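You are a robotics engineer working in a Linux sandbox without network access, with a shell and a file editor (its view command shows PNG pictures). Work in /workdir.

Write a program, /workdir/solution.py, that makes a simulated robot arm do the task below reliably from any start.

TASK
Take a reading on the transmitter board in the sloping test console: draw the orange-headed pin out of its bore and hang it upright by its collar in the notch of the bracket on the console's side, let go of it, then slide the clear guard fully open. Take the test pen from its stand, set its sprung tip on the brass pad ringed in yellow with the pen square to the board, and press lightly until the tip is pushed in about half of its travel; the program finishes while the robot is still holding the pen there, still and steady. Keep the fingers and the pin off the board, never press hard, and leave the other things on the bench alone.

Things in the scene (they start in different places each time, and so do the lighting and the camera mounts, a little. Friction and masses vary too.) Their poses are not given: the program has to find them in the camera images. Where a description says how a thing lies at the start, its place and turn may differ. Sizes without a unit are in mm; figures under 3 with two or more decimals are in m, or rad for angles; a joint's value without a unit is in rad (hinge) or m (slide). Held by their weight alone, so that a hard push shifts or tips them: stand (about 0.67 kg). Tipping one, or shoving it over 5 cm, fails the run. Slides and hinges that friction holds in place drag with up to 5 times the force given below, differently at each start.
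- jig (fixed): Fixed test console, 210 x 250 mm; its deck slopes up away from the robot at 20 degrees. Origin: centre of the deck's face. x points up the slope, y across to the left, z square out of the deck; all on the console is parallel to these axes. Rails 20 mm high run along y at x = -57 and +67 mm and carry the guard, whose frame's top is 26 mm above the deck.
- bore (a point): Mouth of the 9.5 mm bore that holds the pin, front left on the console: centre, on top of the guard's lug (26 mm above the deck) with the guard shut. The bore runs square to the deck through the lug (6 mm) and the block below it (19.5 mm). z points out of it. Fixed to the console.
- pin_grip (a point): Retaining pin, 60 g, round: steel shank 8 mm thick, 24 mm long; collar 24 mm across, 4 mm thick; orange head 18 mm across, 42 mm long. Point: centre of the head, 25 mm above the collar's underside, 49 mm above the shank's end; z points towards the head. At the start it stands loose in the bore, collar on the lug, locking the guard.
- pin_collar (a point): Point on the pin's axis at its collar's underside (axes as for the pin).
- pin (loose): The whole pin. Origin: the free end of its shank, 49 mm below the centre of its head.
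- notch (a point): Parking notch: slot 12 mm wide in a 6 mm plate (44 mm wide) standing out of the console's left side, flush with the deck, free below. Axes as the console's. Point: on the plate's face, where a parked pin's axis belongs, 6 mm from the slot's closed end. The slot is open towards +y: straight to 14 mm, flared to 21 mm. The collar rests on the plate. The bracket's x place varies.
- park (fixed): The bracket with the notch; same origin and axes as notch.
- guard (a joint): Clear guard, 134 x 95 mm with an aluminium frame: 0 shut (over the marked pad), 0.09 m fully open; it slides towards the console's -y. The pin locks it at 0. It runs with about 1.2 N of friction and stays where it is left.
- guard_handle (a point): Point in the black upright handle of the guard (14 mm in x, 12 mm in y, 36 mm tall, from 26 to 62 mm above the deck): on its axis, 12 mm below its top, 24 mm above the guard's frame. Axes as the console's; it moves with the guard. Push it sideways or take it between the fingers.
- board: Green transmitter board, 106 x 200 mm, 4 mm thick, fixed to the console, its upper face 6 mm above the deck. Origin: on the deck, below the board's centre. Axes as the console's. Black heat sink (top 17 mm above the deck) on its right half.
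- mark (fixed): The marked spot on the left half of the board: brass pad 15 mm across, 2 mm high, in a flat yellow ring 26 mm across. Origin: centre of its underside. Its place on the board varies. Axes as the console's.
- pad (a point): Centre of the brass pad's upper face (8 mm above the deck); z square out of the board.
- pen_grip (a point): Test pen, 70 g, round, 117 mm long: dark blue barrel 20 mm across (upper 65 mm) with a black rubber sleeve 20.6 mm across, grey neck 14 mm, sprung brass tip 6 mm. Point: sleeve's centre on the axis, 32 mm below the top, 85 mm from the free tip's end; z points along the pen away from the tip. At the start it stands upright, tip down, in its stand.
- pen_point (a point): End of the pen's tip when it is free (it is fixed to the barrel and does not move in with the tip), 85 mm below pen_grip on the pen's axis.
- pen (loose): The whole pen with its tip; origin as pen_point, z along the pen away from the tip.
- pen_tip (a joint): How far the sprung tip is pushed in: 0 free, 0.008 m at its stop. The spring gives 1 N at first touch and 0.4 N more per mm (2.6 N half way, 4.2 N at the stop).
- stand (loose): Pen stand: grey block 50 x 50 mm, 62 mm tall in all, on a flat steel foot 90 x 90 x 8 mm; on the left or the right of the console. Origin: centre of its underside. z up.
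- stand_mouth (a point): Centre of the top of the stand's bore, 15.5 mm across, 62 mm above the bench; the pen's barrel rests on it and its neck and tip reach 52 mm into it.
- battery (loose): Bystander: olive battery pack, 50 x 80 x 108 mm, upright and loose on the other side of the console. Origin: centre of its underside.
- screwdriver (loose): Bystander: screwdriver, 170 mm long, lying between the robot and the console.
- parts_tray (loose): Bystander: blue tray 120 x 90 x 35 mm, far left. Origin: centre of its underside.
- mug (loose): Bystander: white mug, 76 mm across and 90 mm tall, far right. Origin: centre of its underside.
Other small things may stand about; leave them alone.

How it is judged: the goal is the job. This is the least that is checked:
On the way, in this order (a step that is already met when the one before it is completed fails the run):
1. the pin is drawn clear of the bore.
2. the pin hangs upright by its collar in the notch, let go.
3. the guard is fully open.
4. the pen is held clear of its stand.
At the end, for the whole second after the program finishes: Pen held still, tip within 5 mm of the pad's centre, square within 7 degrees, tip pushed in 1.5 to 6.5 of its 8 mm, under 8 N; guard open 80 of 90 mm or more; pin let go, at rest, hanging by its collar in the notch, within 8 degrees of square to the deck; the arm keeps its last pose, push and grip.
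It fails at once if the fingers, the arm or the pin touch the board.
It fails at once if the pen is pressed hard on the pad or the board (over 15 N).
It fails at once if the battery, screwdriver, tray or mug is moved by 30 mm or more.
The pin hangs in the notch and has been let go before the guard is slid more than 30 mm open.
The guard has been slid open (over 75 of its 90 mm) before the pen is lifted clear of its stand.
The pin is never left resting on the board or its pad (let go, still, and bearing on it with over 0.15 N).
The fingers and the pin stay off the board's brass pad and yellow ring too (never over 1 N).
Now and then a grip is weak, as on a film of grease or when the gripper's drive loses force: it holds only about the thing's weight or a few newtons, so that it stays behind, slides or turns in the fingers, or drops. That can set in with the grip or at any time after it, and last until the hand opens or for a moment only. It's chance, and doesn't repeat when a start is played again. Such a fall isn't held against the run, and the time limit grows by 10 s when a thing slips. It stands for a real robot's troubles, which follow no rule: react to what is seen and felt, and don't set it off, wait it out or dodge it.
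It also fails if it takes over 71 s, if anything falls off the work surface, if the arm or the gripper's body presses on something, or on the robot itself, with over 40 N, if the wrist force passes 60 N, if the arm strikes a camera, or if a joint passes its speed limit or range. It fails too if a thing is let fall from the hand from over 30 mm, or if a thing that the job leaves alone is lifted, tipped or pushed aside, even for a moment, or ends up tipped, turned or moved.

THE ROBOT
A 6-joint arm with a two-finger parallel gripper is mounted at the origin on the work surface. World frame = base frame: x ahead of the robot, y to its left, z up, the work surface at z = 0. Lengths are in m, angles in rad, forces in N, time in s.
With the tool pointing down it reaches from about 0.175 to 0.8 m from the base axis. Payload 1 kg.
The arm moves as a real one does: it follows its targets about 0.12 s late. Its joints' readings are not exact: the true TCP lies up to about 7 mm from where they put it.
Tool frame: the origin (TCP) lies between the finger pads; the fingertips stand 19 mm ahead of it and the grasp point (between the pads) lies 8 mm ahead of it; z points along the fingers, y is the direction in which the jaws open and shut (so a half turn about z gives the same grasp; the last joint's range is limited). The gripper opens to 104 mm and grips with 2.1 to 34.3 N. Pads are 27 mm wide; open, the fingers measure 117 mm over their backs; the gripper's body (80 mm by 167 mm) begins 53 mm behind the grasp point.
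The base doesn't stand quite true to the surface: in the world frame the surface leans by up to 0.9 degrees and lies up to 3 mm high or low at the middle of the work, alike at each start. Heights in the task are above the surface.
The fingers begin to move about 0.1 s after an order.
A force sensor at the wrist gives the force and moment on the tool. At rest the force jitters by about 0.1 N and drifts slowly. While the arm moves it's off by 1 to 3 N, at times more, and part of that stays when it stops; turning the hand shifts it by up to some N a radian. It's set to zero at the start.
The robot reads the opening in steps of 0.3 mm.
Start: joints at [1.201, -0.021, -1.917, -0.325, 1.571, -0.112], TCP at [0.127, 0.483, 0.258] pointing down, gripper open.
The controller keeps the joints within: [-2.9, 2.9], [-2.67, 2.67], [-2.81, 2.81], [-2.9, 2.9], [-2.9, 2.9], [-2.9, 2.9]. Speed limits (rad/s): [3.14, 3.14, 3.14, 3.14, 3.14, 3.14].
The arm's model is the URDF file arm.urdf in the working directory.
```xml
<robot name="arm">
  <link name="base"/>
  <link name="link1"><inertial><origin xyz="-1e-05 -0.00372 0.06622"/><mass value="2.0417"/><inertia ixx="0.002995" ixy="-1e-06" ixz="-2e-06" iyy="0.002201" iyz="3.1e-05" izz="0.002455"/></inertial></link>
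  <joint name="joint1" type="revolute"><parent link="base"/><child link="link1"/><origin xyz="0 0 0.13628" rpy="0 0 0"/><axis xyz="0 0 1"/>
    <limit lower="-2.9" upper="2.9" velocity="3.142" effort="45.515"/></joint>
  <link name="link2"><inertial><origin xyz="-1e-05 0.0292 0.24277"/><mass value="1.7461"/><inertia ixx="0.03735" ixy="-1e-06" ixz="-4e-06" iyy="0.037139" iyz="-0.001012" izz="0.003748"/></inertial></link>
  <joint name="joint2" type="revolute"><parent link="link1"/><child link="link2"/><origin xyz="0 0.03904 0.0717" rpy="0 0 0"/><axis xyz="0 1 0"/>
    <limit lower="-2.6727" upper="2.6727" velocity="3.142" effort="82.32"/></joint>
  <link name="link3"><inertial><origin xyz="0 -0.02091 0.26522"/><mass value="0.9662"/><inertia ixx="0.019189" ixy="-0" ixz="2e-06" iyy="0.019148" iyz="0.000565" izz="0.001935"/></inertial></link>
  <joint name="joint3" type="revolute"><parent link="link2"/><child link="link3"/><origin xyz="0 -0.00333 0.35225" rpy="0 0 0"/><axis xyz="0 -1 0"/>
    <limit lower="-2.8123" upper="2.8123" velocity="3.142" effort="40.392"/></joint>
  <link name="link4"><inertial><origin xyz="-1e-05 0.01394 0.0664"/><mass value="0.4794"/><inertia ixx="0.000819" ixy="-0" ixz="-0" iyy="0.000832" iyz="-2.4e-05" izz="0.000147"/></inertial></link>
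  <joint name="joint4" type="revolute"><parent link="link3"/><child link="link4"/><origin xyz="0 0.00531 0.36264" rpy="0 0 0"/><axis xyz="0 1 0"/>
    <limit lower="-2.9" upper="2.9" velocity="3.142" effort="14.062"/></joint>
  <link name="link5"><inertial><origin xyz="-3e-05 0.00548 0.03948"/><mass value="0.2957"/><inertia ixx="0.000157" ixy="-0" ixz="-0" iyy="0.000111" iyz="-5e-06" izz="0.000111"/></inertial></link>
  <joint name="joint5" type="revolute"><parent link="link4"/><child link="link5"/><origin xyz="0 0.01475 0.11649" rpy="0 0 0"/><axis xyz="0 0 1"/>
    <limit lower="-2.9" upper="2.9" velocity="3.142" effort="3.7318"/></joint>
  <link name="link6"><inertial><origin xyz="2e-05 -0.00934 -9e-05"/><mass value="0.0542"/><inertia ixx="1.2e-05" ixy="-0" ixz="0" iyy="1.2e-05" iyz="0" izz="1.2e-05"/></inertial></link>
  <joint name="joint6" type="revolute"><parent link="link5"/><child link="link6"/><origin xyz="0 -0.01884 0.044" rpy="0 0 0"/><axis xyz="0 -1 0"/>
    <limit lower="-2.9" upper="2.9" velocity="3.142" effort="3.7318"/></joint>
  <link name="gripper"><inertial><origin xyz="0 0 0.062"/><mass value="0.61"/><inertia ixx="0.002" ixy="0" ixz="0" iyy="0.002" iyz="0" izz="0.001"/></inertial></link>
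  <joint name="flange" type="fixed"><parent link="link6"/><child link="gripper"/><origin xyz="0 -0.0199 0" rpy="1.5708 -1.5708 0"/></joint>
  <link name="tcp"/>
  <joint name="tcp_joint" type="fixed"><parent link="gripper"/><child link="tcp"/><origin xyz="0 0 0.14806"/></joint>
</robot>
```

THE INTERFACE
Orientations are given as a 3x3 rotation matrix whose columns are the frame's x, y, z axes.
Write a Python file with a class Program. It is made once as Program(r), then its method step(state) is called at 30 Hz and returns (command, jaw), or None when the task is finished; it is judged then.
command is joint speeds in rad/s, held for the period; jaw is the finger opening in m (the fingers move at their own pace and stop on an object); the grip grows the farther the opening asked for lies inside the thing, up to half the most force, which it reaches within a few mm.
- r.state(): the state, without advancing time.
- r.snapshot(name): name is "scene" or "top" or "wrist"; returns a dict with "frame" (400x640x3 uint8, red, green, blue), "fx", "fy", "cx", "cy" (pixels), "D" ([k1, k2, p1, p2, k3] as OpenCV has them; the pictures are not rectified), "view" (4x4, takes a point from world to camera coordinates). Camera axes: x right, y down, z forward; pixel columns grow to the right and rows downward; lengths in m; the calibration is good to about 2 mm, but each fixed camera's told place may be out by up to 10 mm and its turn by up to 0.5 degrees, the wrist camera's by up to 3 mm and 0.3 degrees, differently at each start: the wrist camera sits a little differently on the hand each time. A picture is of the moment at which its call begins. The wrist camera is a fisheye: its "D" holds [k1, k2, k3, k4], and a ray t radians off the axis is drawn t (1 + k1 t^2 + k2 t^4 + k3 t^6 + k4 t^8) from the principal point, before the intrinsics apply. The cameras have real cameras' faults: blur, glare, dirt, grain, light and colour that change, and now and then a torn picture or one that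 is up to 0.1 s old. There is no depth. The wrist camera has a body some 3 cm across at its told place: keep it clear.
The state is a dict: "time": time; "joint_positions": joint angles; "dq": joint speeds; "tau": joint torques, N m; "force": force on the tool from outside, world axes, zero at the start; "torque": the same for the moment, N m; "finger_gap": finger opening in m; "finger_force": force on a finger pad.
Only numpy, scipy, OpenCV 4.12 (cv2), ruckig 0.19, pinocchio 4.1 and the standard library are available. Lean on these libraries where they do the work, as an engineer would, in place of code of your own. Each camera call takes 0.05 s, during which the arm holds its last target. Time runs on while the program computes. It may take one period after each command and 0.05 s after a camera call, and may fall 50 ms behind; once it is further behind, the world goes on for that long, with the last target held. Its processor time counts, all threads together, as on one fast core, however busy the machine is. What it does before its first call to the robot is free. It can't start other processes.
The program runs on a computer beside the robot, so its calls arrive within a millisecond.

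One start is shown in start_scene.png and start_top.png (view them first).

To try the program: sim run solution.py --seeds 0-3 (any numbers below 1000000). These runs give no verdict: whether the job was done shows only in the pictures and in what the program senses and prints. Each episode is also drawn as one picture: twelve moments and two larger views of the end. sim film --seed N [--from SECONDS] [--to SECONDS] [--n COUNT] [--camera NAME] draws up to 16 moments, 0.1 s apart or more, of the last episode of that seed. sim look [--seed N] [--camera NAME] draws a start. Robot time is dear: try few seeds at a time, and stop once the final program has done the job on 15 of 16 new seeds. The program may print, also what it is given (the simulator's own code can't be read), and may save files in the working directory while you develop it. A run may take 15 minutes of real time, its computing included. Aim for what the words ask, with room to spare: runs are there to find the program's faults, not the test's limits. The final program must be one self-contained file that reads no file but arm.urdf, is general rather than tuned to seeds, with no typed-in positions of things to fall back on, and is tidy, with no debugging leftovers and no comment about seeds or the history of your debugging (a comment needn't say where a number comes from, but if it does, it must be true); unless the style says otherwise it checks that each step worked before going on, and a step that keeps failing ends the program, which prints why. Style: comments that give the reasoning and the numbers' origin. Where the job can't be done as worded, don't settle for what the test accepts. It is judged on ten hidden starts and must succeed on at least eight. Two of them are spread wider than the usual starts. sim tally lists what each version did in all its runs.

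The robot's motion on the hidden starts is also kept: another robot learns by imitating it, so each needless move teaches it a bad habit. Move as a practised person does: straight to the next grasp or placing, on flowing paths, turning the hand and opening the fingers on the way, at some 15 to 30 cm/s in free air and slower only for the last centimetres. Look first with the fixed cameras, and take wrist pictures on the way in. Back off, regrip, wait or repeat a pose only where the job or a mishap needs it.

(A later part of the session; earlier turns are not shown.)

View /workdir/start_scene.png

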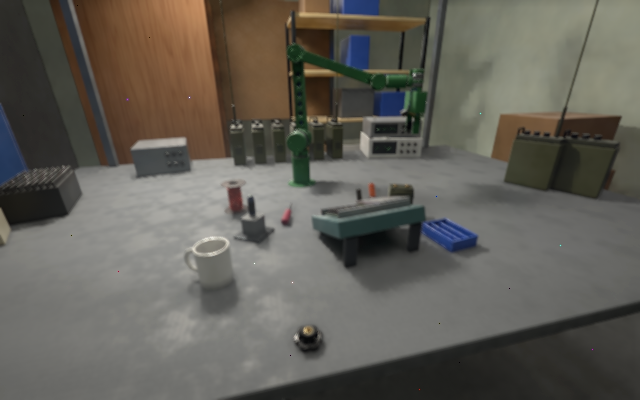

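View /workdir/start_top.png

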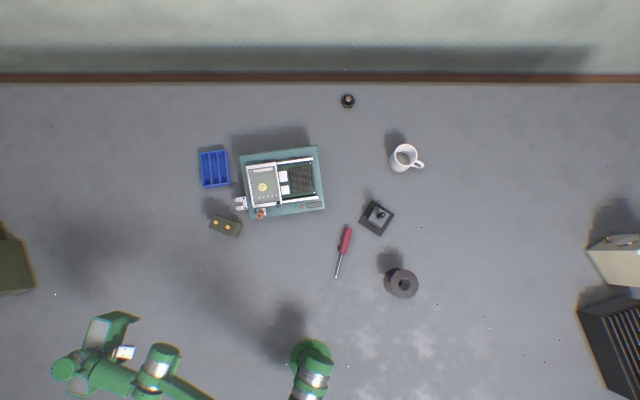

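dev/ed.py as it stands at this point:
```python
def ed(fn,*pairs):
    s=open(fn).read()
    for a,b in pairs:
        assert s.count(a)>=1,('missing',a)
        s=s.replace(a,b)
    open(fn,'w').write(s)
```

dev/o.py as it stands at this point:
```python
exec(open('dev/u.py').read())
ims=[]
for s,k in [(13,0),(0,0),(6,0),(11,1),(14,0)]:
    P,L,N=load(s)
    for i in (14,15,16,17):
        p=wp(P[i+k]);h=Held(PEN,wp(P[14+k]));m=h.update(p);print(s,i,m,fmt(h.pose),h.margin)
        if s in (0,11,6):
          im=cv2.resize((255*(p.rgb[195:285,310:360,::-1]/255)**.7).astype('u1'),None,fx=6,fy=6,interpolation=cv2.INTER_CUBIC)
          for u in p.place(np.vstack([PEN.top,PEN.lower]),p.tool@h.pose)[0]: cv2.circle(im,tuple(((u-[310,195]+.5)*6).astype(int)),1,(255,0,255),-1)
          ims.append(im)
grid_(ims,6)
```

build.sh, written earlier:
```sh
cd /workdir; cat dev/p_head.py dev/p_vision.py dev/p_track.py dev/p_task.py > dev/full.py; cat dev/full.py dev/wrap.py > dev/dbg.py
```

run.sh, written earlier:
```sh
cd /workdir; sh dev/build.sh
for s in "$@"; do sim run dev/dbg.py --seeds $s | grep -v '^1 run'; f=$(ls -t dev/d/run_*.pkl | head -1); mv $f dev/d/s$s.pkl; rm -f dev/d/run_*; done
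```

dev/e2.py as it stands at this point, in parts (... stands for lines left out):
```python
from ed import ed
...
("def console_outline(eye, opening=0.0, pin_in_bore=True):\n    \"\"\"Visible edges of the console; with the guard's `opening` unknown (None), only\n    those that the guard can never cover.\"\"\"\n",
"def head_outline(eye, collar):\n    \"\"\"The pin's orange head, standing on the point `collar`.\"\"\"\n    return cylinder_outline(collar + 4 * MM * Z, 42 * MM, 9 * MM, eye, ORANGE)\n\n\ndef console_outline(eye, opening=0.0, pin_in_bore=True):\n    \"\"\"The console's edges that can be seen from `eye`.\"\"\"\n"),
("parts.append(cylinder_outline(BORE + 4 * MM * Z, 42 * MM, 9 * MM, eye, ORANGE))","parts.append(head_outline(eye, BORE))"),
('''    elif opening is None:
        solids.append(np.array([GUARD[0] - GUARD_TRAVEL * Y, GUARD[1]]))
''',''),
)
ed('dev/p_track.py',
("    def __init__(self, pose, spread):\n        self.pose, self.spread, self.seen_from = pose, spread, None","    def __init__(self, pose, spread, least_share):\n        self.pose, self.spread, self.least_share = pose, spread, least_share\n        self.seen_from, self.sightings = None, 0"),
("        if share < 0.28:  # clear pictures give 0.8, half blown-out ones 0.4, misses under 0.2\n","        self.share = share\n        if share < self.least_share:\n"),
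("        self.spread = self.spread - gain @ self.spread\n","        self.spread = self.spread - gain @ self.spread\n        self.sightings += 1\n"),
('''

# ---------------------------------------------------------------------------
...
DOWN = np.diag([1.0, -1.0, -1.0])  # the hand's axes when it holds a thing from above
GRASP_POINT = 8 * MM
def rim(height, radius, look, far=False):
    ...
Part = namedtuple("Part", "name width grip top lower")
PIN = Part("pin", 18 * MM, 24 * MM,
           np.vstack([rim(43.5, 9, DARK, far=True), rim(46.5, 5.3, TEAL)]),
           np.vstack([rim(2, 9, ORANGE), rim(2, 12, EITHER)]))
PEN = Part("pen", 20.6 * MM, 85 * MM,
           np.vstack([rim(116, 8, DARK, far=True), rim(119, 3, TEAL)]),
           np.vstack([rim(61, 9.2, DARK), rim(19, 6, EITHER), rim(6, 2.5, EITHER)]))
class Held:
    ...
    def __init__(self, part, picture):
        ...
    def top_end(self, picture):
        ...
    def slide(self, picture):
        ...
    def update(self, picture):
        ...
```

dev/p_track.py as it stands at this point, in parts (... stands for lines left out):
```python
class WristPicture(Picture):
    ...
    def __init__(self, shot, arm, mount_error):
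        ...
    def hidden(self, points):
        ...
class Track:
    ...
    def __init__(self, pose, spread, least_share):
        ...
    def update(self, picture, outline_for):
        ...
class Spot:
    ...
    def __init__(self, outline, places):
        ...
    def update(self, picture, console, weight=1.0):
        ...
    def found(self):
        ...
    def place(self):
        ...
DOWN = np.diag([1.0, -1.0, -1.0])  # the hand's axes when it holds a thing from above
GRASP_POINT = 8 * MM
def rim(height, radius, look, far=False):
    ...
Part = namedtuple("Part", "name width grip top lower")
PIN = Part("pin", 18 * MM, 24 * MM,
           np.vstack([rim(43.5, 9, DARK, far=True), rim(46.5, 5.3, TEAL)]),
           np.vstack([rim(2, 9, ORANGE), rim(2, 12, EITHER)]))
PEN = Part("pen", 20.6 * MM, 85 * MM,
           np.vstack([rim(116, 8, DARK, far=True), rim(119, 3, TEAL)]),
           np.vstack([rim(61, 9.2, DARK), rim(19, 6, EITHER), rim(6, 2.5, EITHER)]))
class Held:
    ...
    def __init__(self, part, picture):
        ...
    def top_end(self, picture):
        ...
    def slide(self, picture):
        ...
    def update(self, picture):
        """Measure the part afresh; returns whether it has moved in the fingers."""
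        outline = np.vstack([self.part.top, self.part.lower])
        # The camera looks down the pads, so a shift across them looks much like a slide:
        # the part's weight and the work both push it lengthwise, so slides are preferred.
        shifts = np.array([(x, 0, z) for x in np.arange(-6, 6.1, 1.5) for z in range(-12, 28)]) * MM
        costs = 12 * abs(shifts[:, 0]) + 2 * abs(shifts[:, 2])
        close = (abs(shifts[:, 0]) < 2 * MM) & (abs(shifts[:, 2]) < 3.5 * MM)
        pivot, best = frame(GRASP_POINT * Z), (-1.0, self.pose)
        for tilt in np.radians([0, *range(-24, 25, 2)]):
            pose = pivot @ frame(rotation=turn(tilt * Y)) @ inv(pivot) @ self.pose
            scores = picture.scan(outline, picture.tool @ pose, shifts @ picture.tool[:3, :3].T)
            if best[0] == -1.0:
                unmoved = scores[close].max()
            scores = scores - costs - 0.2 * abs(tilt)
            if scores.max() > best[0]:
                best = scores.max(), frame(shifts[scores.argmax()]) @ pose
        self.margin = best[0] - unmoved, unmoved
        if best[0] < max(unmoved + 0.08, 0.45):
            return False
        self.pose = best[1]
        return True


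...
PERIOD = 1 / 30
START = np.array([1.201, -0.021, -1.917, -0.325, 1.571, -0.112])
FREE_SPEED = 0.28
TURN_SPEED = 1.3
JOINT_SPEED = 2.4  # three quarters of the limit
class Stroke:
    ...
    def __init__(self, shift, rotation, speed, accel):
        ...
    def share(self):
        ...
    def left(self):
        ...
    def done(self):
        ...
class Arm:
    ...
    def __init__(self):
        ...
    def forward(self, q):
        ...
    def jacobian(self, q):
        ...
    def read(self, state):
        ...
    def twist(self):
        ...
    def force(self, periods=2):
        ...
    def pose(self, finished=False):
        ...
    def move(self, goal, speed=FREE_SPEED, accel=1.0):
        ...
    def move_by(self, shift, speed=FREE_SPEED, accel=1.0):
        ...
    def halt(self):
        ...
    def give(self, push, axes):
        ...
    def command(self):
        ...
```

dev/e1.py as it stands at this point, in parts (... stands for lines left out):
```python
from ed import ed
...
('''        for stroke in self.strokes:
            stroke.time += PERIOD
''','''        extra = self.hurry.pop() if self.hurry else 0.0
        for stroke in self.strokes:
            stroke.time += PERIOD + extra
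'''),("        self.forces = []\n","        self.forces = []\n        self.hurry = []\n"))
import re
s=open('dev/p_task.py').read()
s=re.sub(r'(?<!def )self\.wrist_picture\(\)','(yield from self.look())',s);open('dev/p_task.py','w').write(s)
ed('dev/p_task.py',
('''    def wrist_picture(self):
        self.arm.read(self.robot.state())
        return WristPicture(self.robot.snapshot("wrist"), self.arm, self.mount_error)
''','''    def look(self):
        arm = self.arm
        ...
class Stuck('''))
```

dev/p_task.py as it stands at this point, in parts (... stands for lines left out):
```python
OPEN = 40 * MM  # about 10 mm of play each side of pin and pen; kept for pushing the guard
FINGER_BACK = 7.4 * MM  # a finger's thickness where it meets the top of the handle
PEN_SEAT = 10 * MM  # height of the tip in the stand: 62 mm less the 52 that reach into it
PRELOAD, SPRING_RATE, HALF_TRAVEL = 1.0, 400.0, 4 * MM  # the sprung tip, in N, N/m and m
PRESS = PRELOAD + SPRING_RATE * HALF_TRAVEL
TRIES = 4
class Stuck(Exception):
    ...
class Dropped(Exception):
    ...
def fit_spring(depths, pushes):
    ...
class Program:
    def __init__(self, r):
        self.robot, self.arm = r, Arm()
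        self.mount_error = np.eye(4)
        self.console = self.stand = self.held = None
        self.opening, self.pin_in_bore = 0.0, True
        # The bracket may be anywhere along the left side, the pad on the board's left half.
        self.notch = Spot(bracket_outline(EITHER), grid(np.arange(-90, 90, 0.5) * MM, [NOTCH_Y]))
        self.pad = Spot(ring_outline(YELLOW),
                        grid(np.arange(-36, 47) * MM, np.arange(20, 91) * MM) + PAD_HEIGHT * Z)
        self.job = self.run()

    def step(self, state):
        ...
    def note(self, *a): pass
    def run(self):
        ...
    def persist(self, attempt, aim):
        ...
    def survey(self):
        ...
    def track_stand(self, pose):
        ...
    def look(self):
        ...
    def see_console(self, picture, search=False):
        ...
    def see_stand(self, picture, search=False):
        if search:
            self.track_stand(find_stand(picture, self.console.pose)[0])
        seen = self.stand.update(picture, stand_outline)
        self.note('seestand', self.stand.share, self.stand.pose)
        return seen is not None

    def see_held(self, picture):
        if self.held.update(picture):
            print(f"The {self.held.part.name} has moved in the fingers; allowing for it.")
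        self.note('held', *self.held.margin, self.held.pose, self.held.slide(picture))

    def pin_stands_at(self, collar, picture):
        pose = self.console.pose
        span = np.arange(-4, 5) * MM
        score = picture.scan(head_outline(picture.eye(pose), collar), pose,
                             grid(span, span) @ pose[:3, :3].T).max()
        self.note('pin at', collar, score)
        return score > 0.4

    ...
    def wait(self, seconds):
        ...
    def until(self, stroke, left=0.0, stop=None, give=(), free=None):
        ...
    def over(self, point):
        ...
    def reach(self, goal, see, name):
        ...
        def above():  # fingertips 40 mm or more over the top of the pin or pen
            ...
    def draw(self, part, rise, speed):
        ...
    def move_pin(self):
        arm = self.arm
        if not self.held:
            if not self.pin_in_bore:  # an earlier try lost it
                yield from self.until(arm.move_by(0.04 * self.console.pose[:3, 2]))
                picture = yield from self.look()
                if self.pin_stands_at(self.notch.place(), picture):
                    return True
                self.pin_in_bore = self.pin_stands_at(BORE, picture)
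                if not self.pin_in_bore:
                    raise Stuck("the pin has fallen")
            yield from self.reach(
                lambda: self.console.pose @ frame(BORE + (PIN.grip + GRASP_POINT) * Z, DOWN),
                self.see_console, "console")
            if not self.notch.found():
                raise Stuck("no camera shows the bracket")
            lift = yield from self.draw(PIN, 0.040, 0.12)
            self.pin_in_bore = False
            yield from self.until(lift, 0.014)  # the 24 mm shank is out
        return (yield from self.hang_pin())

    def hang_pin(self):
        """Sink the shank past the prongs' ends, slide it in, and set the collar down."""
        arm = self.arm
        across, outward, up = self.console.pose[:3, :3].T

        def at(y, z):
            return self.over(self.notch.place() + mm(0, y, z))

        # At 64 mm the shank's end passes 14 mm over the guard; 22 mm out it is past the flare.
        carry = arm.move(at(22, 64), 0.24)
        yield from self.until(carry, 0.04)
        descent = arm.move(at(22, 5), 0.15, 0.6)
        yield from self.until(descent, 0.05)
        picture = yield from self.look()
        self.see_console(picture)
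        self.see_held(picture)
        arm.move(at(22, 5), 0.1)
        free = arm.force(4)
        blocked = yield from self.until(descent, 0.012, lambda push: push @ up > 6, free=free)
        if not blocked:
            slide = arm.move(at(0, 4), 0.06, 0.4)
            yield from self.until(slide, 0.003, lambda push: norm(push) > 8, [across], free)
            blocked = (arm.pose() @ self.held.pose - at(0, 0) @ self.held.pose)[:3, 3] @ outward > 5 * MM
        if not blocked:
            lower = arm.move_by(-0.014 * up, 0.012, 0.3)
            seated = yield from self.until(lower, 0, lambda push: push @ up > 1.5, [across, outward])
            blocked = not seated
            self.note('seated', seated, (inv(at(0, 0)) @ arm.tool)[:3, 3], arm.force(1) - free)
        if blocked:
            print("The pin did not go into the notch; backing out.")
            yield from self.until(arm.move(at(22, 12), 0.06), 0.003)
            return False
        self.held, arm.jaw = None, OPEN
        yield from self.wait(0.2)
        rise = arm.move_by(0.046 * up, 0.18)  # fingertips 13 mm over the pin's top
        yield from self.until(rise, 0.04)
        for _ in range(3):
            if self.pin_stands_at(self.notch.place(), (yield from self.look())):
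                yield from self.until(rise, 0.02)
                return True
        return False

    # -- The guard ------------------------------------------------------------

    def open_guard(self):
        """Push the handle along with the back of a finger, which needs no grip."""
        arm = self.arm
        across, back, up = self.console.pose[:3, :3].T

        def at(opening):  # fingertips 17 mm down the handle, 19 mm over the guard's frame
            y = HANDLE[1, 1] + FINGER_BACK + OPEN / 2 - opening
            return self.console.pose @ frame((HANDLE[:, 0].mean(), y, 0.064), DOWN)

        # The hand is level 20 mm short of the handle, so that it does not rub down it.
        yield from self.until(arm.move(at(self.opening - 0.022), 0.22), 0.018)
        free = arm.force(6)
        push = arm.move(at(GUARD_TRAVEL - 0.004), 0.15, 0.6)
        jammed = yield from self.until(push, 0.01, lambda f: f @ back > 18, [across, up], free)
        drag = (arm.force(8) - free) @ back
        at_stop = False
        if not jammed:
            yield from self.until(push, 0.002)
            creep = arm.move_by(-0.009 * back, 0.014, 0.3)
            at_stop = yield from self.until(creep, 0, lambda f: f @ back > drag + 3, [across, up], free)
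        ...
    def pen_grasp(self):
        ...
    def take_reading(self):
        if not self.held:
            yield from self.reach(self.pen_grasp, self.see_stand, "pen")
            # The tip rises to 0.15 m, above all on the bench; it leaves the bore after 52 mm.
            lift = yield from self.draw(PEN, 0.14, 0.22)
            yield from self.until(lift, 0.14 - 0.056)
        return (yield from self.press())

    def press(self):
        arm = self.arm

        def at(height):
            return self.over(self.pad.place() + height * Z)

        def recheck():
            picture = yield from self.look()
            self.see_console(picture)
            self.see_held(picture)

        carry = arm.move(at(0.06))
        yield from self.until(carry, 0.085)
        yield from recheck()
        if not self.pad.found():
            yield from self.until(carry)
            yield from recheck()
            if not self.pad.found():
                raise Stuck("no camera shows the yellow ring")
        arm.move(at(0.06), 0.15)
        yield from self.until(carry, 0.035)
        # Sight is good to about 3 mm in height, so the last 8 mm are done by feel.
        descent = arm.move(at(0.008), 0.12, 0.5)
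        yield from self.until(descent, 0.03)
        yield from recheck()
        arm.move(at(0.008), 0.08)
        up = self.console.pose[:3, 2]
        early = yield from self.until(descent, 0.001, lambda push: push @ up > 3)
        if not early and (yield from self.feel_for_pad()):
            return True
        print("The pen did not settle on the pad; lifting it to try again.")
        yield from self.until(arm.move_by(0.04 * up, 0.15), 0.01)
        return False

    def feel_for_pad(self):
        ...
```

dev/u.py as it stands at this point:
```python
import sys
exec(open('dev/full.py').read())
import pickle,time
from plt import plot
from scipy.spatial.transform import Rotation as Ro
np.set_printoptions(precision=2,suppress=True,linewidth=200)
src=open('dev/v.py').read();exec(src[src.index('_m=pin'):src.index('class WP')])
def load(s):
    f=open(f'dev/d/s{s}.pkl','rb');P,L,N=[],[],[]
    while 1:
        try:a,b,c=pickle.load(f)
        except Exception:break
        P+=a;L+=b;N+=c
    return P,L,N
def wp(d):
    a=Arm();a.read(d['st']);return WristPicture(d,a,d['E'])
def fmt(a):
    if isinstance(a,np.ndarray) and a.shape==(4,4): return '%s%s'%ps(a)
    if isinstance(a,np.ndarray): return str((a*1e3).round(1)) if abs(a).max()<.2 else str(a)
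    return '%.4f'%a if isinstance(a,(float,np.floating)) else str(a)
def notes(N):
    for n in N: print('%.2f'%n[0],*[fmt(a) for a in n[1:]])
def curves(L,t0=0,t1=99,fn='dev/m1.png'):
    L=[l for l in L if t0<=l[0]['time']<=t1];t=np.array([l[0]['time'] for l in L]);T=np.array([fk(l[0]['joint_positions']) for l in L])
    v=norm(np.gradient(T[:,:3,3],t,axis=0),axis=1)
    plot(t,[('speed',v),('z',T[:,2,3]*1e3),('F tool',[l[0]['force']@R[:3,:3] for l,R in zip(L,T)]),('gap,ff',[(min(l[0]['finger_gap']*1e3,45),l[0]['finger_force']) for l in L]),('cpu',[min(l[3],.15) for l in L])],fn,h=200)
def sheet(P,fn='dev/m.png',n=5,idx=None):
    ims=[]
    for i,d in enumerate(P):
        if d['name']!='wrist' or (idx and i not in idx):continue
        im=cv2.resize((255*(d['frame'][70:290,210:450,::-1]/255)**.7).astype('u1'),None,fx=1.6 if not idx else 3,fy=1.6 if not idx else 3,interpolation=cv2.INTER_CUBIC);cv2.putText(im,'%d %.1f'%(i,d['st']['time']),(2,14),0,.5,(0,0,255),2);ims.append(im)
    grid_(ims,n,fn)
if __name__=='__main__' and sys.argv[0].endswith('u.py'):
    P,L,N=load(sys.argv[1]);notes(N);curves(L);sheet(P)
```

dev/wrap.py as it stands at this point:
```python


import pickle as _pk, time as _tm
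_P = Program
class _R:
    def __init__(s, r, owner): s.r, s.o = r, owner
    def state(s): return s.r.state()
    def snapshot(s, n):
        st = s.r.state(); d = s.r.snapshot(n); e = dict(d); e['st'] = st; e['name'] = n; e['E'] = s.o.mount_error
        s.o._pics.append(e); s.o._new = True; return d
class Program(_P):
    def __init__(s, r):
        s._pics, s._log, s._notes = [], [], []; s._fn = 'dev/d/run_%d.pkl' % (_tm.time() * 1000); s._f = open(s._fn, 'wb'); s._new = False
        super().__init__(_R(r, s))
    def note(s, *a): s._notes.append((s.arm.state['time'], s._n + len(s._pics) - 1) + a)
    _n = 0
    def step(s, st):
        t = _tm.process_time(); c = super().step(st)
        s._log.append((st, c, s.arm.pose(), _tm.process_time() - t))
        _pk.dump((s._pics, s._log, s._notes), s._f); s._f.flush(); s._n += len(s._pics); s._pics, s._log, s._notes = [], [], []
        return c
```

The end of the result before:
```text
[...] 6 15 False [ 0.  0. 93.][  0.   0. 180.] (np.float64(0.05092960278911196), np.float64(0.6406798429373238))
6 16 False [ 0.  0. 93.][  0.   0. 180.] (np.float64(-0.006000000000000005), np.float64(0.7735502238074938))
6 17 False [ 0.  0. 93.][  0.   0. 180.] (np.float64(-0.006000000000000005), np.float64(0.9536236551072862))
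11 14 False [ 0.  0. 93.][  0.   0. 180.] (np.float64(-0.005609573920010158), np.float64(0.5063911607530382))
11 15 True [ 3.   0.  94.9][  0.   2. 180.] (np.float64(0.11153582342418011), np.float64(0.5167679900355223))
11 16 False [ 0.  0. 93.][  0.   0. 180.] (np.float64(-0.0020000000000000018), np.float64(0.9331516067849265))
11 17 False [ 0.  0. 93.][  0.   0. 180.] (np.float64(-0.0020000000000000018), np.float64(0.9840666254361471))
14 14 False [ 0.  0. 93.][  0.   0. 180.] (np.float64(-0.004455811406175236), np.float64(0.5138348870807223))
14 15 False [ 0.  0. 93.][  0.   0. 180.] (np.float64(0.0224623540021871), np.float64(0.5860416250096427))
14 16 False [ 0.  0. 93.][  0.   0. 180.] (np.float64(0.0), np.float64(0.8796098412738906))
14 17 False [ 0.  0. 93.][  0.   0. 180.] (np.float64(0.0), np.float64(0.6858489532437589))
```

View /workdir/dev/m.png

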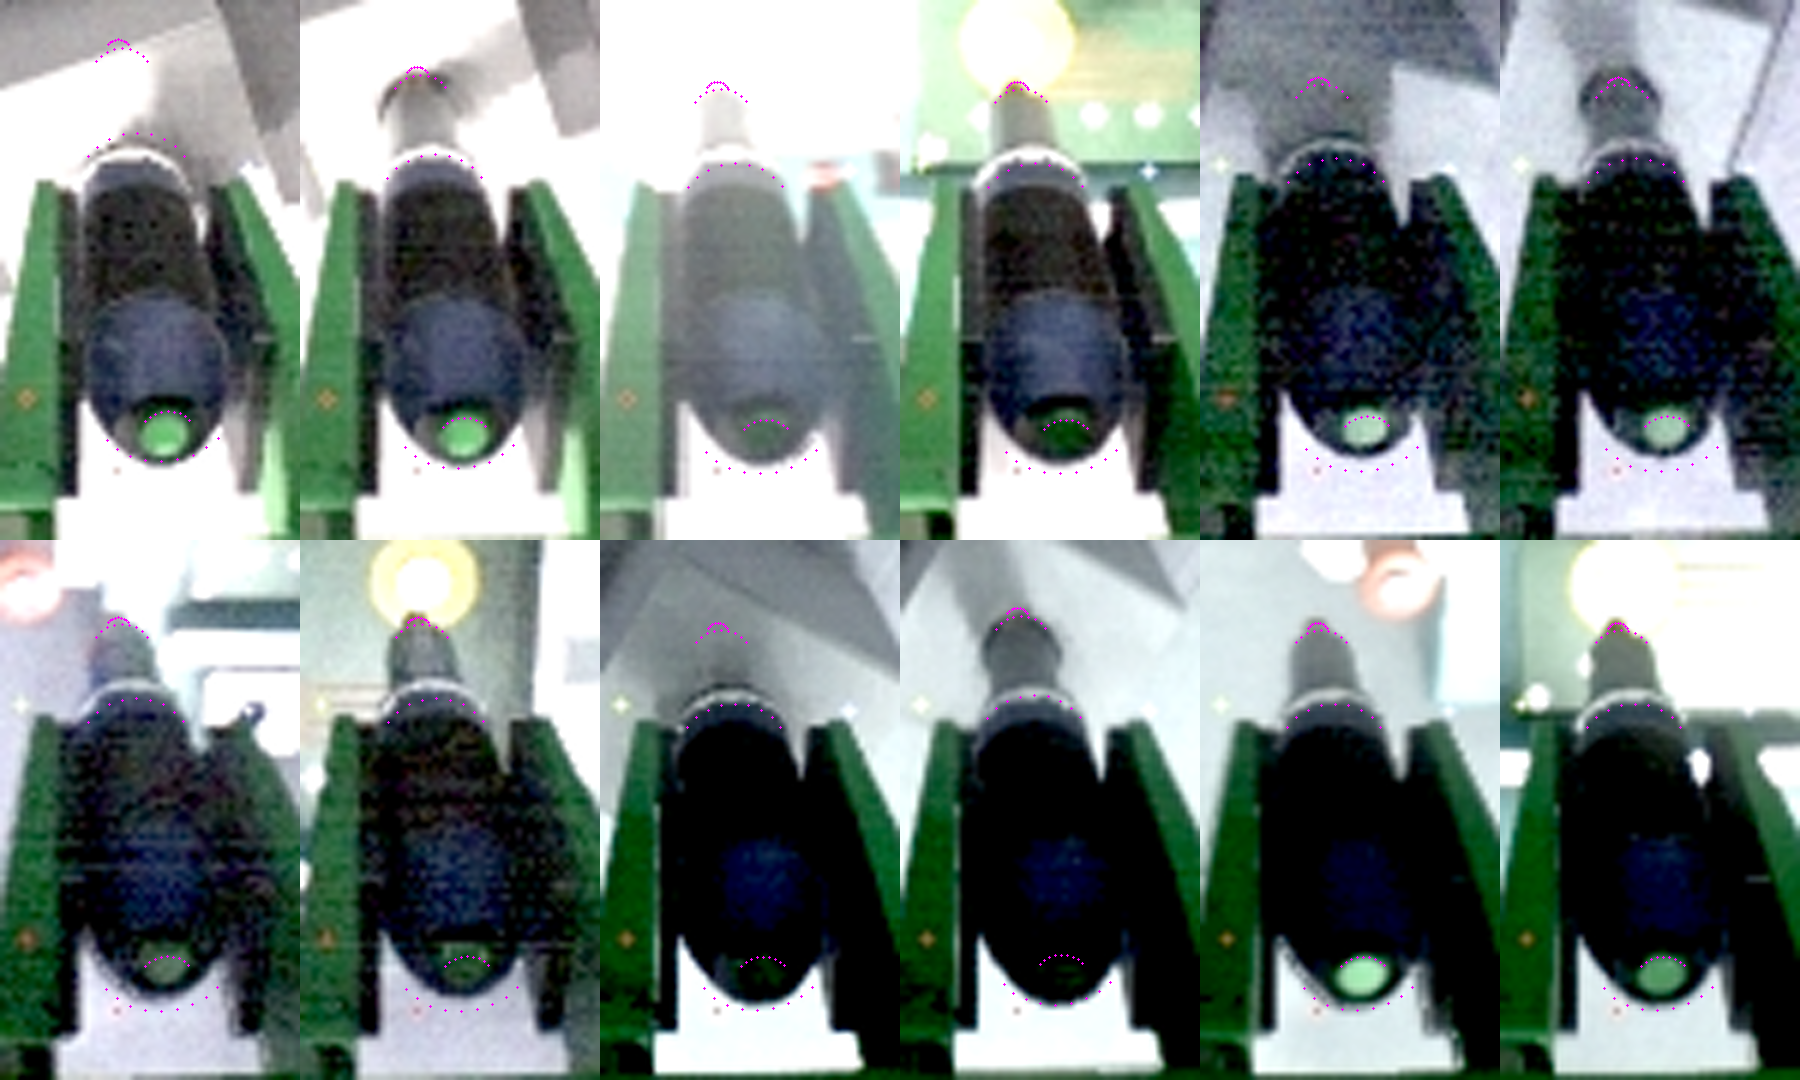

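```bash
cd /workdir; cat > dev/e3.py <<'E'
from ed import ed
ed('dev/p_track.py',
('''        pivot, best = frame(GRASP_POINT * Z), (-1.0, self.pose)
        for tilt in np.radians([0, *range(-24, 25, 2)]):
''','''        pivot, trials = frame(GRASP_POINT * Z), []
        for tilt in np.radians(range(-24, 25, 2)):
'''),
('''            if best[0] == -1.0:
                unmoved = scores[close].max()
            scores = scores - costs - 0.2 * abs(tilt)
            if scores.max() > best[0]:
                best = scores.max(), frame(shifts[scores.argmax()]) @ pose
        self.margin = best[0] - unmoved, unmoved
        if best[0] < max(unmoved + 0.08, 0.45):
            return False
        self.pose = best[1]
''','''            if tilt == 0:
                unmoved = scores[close].max()
            scores = scores - costs - 0.2 * abs(tilt)
            trials.append((scores.max(), frame(shifts[scores.argmax()]) @ pose))
        score, pose = max(trials, key=lambda trial: trial[0])
        self.margin = score - unmoved, unmoved
        # Edges behind the lower end can mislead; those round the top end hardly can.
        margin = 0.03 if abs(self.slide(picture)) > 2 * MM else 0.15
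        if score < max(unmoved + margin, 0.45):
            return False
        self.pose = pose
        self.mark = self.top_end(picture)
'''))
ed('dev/p_task.py',("return score > 0.4","return score > 0.33  # 0.5 or more with the pin there, about 0.1 without"),
('''        picture = yield from self.look()
        self.see_console(picture)
        self.see_held(picture)
        arm.move''','''        yield from self.recheck()
        arm.move'''),
('''        def recheck():
            picture = yield from self.look()
            self.see_console(picture)
            self.see_held(picture)

''',''),("yield from recheck()","yield from self.recheck()"),
('''    def see_held(self, picture):
''','''    def recheck(self):
        """With a part in the hand: look at the console, and at how the part sits."""
        picture = yield from self.look()
        self.see_console(picture)
        yield  # the two together take longer than one period allows
'''))
E
python dev/e3.py
cat > dev/sum.py <<'E'
exec(open('dev/u.py').read().replace("sys.argv[0].endswith('u.py')","False"))
for s in sys.argv[1:]:
    P,L,N=load(s);F=np.array([l[0]['force'] for l in L]);t=np.array([l[0]['time'] for l in L])
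    print('==',s,'T=%.1f'%t[-1],'Fmax %.1f@%.1f'%(norm(F,axis=1).max(),t[norm(F,axis=1).argmax()]),'minshare con %.2f stand %.2f'%tuple(min([n[3] for n in N if n[2]==k]+[9]) for k in('see','seestand')),'coarse',[round(n[4],2) for n in N if n[2] in('hand','console','stand')])
    print('   ',' ; '.join('%s '%n[2]+' '.join(fmt(a) if not isinstance(a,float) else ('%.1f'%(a*1e3) if abs(a)<.1 and n[2]!='held' else '%.2f'%a) for a in (n[3:] if n[2] not in('held','pin at') else n[3:5] if n[2]=='held' else n[4:])) for n in N if n[2] not in('see','seestand','hand','console','stand')))
E
sh dev/run.sh 100 101 102 103 104 105 106 107 | grep -v drawn; python dev/sum.py 100 101 102 103 104 105 106 107
```

```text
seed 100: ran (20.07 s, 0.39 s of it while the program computed)
  peaks (forces smoothed over 0.04 s; joint_speed as a share of its limit): {'wrist_N': 7.41, 'joint_speed': 0.24}
  printed:
    Weak grip on the pen; gripping again.
seed 101: ran (18.39 s, 0.47 s of it while the program computed)
  peaks (forces smoothed over 0.04 s; joint_speed as a share of its limit): {'wrist_N': 13.01, 'joint_speed': 0.3}
seed 102: ran (17.1 s, 0.48 s of it while the program computed)
  peaks (forces smoothed over 0.04 s; joint_speed as a share of its limit): {'wrist_N': 8.44, 'joint_speed': 0.26}
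seed 103: ran (17.38 s, 0.3 s of it while the program computed)
  peaks (forces smoothed over 0.04 s; joint_speed as a share of its limit): {'wrist_N': 14.2, 'joint_speed': 0.25}
seed 104: ran (18.13 s, 0.28 s of it while the program computed)
  peaks (forces smoothed over 0.04 s; joint_speed as a share of its limit): {'wrist_N': 6.95, 'joint_speed': 0.28}
seed 105: ran (16.97 s, 0.56 s of it while the program computed)
  peaks (forces smoothed over 0.04 s; joint_speed as a share of its limit): {'wrist_N': 10.39, 'joint_speed': 0.23}
seed 106: ran (17.97 s, 0.75 s of it while the program computed)
  peaks (forces smoothed over 0.04 s; joint_speed as a share of its limit): {'wrist_N': 9.03, 'joint_speed': 0.24}
seed 107: ran (17.47 s, 0.42 s of it while the program computed)
  peaks (forces smoothed over 0.04 s; joint_speed as a share of its limit): {'wrist_N': 10.97, 'joint_speed': 0.25}
== 100 T=18.8 Fmax 8.1@8.0 minshare con 0.64 stand 0.61 coarse [0.98, 0.67, 0.73]
    grip 17.5 17.15 [-0.09  0.38  0.05] 1.0 ; slide 0.0 ; held 0.01 0.71 ; seated True [ 0.3 -0.3 -1. ] [-1.48 -0.2   3.24] ; pin at 0.58 ; guard False 4.31 0.7 [0.56 6.83 0.24] ; grip 19.9 17.14 [-0.05 -0.22  0.26] -2.0 ; slide 12.0 ; grip 19.9 17.14 [-68.7 -19.2 -33.9] -1.5 ; slide 0.0 ; held -0.00 0.88 ; held 0.01 0.83 ; press 2.40 15.38 3.8 [ 0.4  0.3 -6.7]
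== 101 T=17.1 Fmax 14.2@6.8 minshare con 0.65 stand 0.75 coarse [0.98, 0.63, 0.56]
    grip 17.5 17.15 [-0.26  0.01  0.  ] 0.0 ; slide 0.0 ; held 0.00 0.88 ; seated True [0.6 0.7 0.2] [-1.8   0.05  3.57] ; pin at 0.40 ; guard True 3.09 0.2 [-6.36  7.37  2.24] ; grip 19.9 17.12 [ 0.09 -0.16 -0.46] -2.0 ; slide 0.0 ; held -0.02 0.86 ; held 0.03 0.73 ; press 2.35 15.44 3.8 [ 0.6 -0.1 -6.7]
== 102 T=15.8 Fmax 9.0@9.0 minshare con 0.59 stand 0.73 coarse [0.95, 0.68, 0.83]
    grip 17.5 17.14 [ 45.9 113.5 153.4] -2.0 ; slide 0.0 ; held -0.01 0.71 ; seated True [ 0.3  0.2 -0.4] [-2.13 -0.45  2.72] ; pin at 0.48 ; guard True 3.84 0.7 [-2.63  7.54  0.75] ; grip 19.9 17.14 [-0.01 -0.33  0.55] 1.5 ; slide -0.5 ; held -0.02 0.66 ; held 0.00 0.77 ; press 2.68 9.04 3.9 [ 0.2  0.2 -1.1]
== 103 T=16.1 Fmax 16.7@6.5 minshare con 0.59 stand 0.63 coarse [0.98, 0.69, 0.88]
    grip 17.5 17.14 [-0.12  0.05  0.44] 0.0 ; slide 0.0 ; held 0.00 0.82 ; seated True [ 0.8  0.8 -0. ] [-4.79 -0.67  5.38] ; pin at 0.83 ; guard True 4.17 -0.2 [-8.11  7.38  2.38] ; grip 19.9 17.15 [ 0.22 -0.15  0.41] 3.0 ; slide -0.5 ; held -0.00 0.71 ; held -0.01 0.94 ; press 2.63 12.08 4.0 [ 0.3  0.1 -0. ]
== 104 T=16.8 Fmax 9.3@7.7 minshare con 0.67 stand 0.55 coarse [0.98, 0.75, 0.59]
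    grip 17.5 17.13 [-0.06  0.05  0.32] 0.5 ; slide 0.0 ; held -0.00 0.80 ; seated True [-0.2  0.1  0.2] [-1.1  -0.63  1.83] ; pin at 0.75 ; guard False 6.48 0.8 [-0.58  5.69  0.81] ; grip 19.9 17.15 [-0.27 -0.06  0.46] -2.0 ; slide -0.5 ; held -0.00 0.74 ; held 0.07 0.65 ; press 2.29 13.65 3.7 [ 0.5  0.6 -4.6]
== 105 T=15.7 Fmax 9.9@9.0 minshare con 0.61 stand 0.58 coarse [0.97, 0.71, 0.55]
    grip 17.5 17.15 [-0.31 -0.06  0.38] 0.5 ; slide 0.0 ; held 0.05 0.65 ; seated True [ 1.2 -4.7 -4.3] [-0.53 -0.1   2.75] ; pin at 0.89 ; guard True 3.28 0.5 [-6.32  6.86  2.12] ; grip 19.9 17.15 [ 0.42 -0.43  0.1 ] 2.0 ; slide 0.0 ; held 0.00 0.92 ; held -0.00 0.70 ; press 2.50 12.14 4.0 [ 0.3 -0.1 -1.4]
== 106 T=16.7 Fmax 8.5@9.4 minshare con 0.66 stand 0.63 coarse [0.98, 0.74, 0.59]
    grip 17.5 17.15 [-0.23 -0.05  0.23] 0.0 ; slide 0.0 ; held 0.00 0.74 ; seated True [-0.2  0.  -0.3] [-1.35 -1.09  2.55] ; pin at 0.73 ; guard True 4.56 -0.0 [-2.97  8.02  1.11] ; grip 19.9 17.15 [ 0.01 -0.28  0.08] 0.0 ; slide -0.5 ; held 0.12 0.60 ; held 0.10 0.52 ; press 2.60 14.16 3.7 [ 0.7  0.1 -3.4]
== 107 T=16.2 Fmax 11.5@9.2 minshare con 0.67 stand 0.66 coarse [0.96, 0.65, 0.88]
    grip 17.5 17.15 [-0.23  0.03  0.32] 0.5 ; slide 0.0 ; held 0.02 0.60 ; seated True [0.2 0.7 0.4] [-1.29 -0.62  2.43] ; pin at 0.45 ; guard True 1.87 -0.0 [-5.31  5.64  2.46] ; grip 19.9 17.15 [-0.27 -0.35  0.45] 1.5 ; slide 0.0 ; held -0.02 0.67 ; held 0.03 0.76 ; press 2.62 10.34 3.9 [ 0.3  0.  -0.7]
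```

```bash
cd /workdir; cat > dev/o.py <<'E'
exec(open('dev/u.py').read().replace("sys.argv[0].endswith('u.py')","False"))
ims=[]
for s in sys.argv[1:]:
    P,L,N=load(s);S=[n for n in N if n[2]=='see'];T=S[3][4];t0=S[3][0]-.5
    L=[l for l in L if t0<l[0]['time']<t0+5];t=np.array([l[0]['time'] for l in L]);H=np.array([inv(T)@fk(l[0]['joint_positions']) for l in L]);R=np.array([inv(T)@l[2] for l in L])
    plot(t,[(s+' pos',np.c_[H[:,:3,3]-S[3][5]-mm(0,0,32)].clip(-.04,.05)*1e3),('ref-act',(R-H)[:,:3,3].clip(-.008,.008)*1e3),('F',[l[0]['force']@T[:3,:3] for l in L])],'/tmp/a.png',h=170);ims.append(cv2.imread('/tmp/a.png'))
cv2.imwrite('dev/m.png',np.vstack(ims))
E
python dev/o.py 105 103 104
```

View /workdir/dev/m.png

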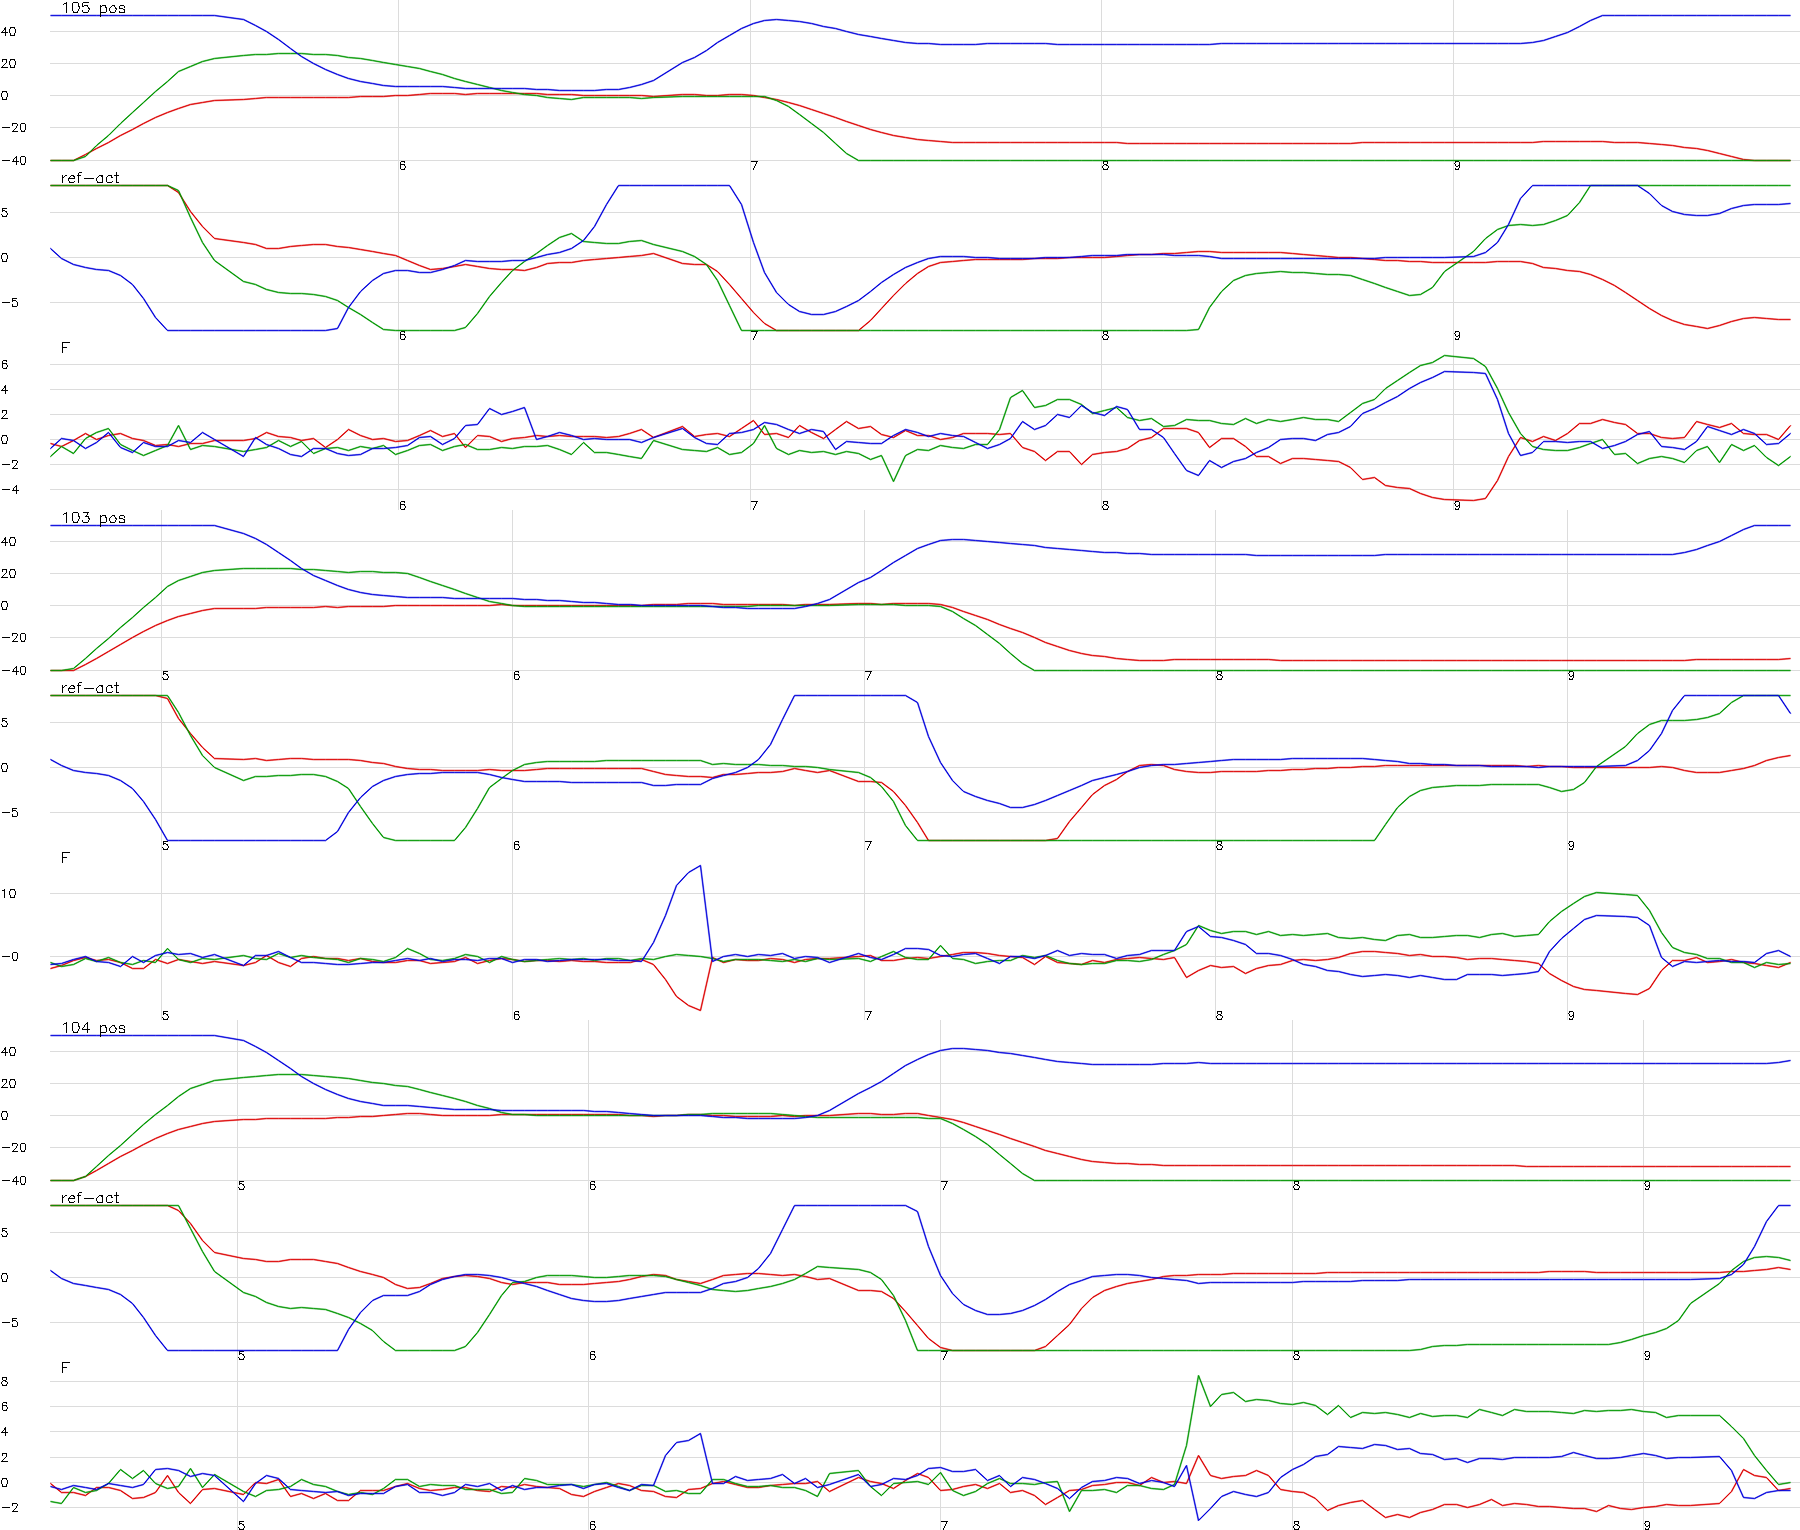

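```bash
cd /workdir; cat > dev/e4.py <<'E'
from ed import ed
ed('dev/p_track.py',
('''        self.mark = self.top_end(picture)

    def top_end''','''        if part is PEN:  # the stand's height is seen only to about 3 mm, the pen's top to 1
            self.pose[2, 3] += np.clip(self.top_end(picture), -5 * MM, 5 * MM)
        self.mark = self.top_end(picture)

    def top_end'''))
ed('dev/p_task.py',
('''            slide = arm.move(at(0, 4), 0.06, 0.4)
            yield from self.until(slide, 0.003, lambda push: norm(push) > 8, [across], free)
            blocked = (arm.pose() @ self.held.pose - at(0, 0) @ self.held.pose)[:3, 3] @ outward > 5 * MM
        if not blocked:
            lower = arm.move_by(-0.014 * up, 0.012, 0.3)
            seated = yield from self.until(lower, 0, lambda push: push @ up > 1.5, [across, outward])
            blocked = not seated
''','''            slide = arm.move(at(0, 2.5), 0.06, 0.4)
            yield from self.until(slide, 0.0003, lambda push: norm(push) > 8, [across], free)
            blocked = (arm.pose() - at(0, 0))[:3, 3] @ outward > 5 * MM
        if not blocked:
            def on_plate(push):  # higher up, a light push is only the shank rubbing the slot
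                return push @ up > (1.5 if (arm.tool - at(0, 0))[:3, 3] @ up < 1.5 * MM else 4)

            lower = arm.move_by(-0.014 * up, 0.008, 0.3)
            seated = yield from self.until(lower, 0, on_plate, [across, outward], free)
            blocked = not seated
'''),
("arm.move_by(0.046 * up, 0.18)  # fingertips 13 mm over","arm.move_by(0.05 * up, 0.18)  # fingertips 17 mm over"),
("self.until(rise, 0.04)\n","self.until(rise, 0.044)\n"),("self.until(rise, 0.02)\n","self.until(rise, 0.022)\n"),
("fingertips 17 mm down the handle, 19 mm over","fingertips 15 mm down the handle, 21 mm over"),("y, 0.064)","y, 0.066)"),
("            creep = arm.move_by(-0.009 * back, 0.014, 0.3)\n","            creep = arm.move_by(-0.02 * back, 0.014, 0.3)  # the drag can hold the arm 7 mm back\n"),
("drag + 3,","drag + 2.5,"),
("        self.console = self.stand = self.held = None\n","        self.console = self.stand = self.held = None\n        self.pen_in_stand = True\n"),
('''            yield from self.reach(self.pen_grasp''','''            if not self.pen_in_stand:
                raise Stuck("the pen has fallen")
            yield from self.reach(self.pen_grasp'''),
('''            yield from self.until(lift, 0.14 - 0.056)
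''','''            yield from self.until(lift, 0.14 - 0.056)
            self.pen_in_stand = False
'''))
ed('dev/wrap.py',("        s._log.append(","""        if c is not None and _INJ:
            kind, name, delay, dur, by = _INJ
            if s.held and s.held.part.name == name and s._t0 is None: s._t0 = st['time']; s._g = st['finger_gap']
            if s._t0 is not None and st['time'] - s._t0 > delay and s._k < dur:
                s._k += 1
                if c[1] > 0.03: s._k = dur
                else: c = (c[0], s._g + by * 1e-3)
        s._log.append("""),("    _n = 0\n","    _n = 0; _t0 = None; _k = 0\n"),("_P = Program\n","_P = Program\n_INJ = None\n"))
E
python dev/e4.py
cat > dev/inj.sh <<'E'
cd /workdir; sh dev/build.sh; sed "s/^_INJ = None/_INJ = (0,$2)/" dev/dbg.py > dev/dbgi.py
sim run dev/dbgi.py --seeds $1 | grep -v '^1 run'; f=$(ls -t dev/d/run_*.pkl | head -1); mv $f dev/d/s$3.pkl; rm -f dev/d/run_*; python dev/sum.py $3
E
sh dev/inj.sh 104 "'pin',0.35,3,1.2" i1; sh dev/inj.sh 105 "'pen',0.9,3,1.2" i2;  sh dev/inj.sh 103 "'pen',1.5,999,0.3" i3
```

```text
seed 104: ran (11.65 s, 0.37 s of it while the program computed)
  peaks (forces smoothed over 0.04 s; joint_speed as a share of its limit): {'wrist_N': 1.45, 'joint_speed': 0.21}
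  printed:
    It slipped out of the fingers.
    Weak grip on the pin; gripping again.
    Weak grip on the pin; gripping again.
    Weak grip on the pin; gripping again.
    Weak grip on the pin; gripping again.
    Stopped at 10.3 s: the pin will not stay in the fingers.
seed 104 drawn, picture: /workdir/pics/film_19_104.png
== i1 T=10.3 Fmax 2.8@5.0 minshare con 0.68 stand 9.00 coarse [0.98, 0.75, 0.59]
    grip 17.5 17.14 [ 0.05 -0.07  0.2 ] 1.0 ; slide 0.0 ; dropped  ; pin at 0.14 ; pin at 0.36 ; grip 9.7 0.0 [-0.    0.04  0.21] 38.5 ; grip 9.7 0.0 [-130.5   28.6  -45.9] 39.0 ; grip 9.7 0.0 [ 84.4  74.4 108.2] 38.5 ; grip 9.7 0.0 [  6.1 -60.   20.7] 39.0
seed 105: ran (15.45 s, 0.35 s of it while the program computed)
  peaks (forces smoothed over 0.04 s; joint_speed as a share of its limit): {'wrist_N': 9.38, 'joint_speed': 0.23}
  printed:
    It slipped out of the fingers.
    Stopped at 14.2 s: the pen has fallen.
seed 105 drawn, picture: /workdir/pics/film_20_105.png
== i2 T=14.2 Fmax 9.1@9.3 minshare con 0.63 stand 0.59 coarse [0.97, 0.71, 0.55]
    grip 17.5 17.15 [-0.21 -0.18  0.08] 0.0 ; slide 0.0 ; held 0.00 0.75 ; seated True [ 0.6  1.1 -0.9] [-1.65 -0.95  2.51] ; pin at 0.57 ; guard True 2.65 0.4 [-5.46  5.62  1.44] ; grip 19.9 17.15 [ -21.7  132.8 -134.4] 0.0 ; slide -0.5 ; held -0.02 0.85 ; dropped 
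seed 103: ran (17.7 s, 0.35 s of it while the program computed)
  peaks (forces smoothed over 0.04 s; joint_speed as a share of its limit): {'wrist_N': 11.52, 'joint_speed': 0.25}
seed 103 drawn, picture: /workdir/pics/film_21_103.png
== i3 T=16.4 Fmax 11.7@9.2 minshare con 0.59 stand 0.64 coarse [0.98, 0.69, 0.88]
    grip 17.5 17.14 [-0.28 -0.17  0.25] 0.0 ; slide 0.0 ; held 0.00 0.82 ; seated True [ 0.8  0.6 -0.1] [-2.04 -0.38  2.74] ; pin at 0.85 ; guard True 3.42 -0.3 [-5.79  6.22  1.4 ] ; grip 19.9 17.15 [ 0.11 -0.16  0.23] 0.0 ; slide -0.5 ; held -0.02 0.75 ; held 0.00 0.90 ; press 2.52 12.77 4.0 [ 0.2 -0.2 -2.3]
```

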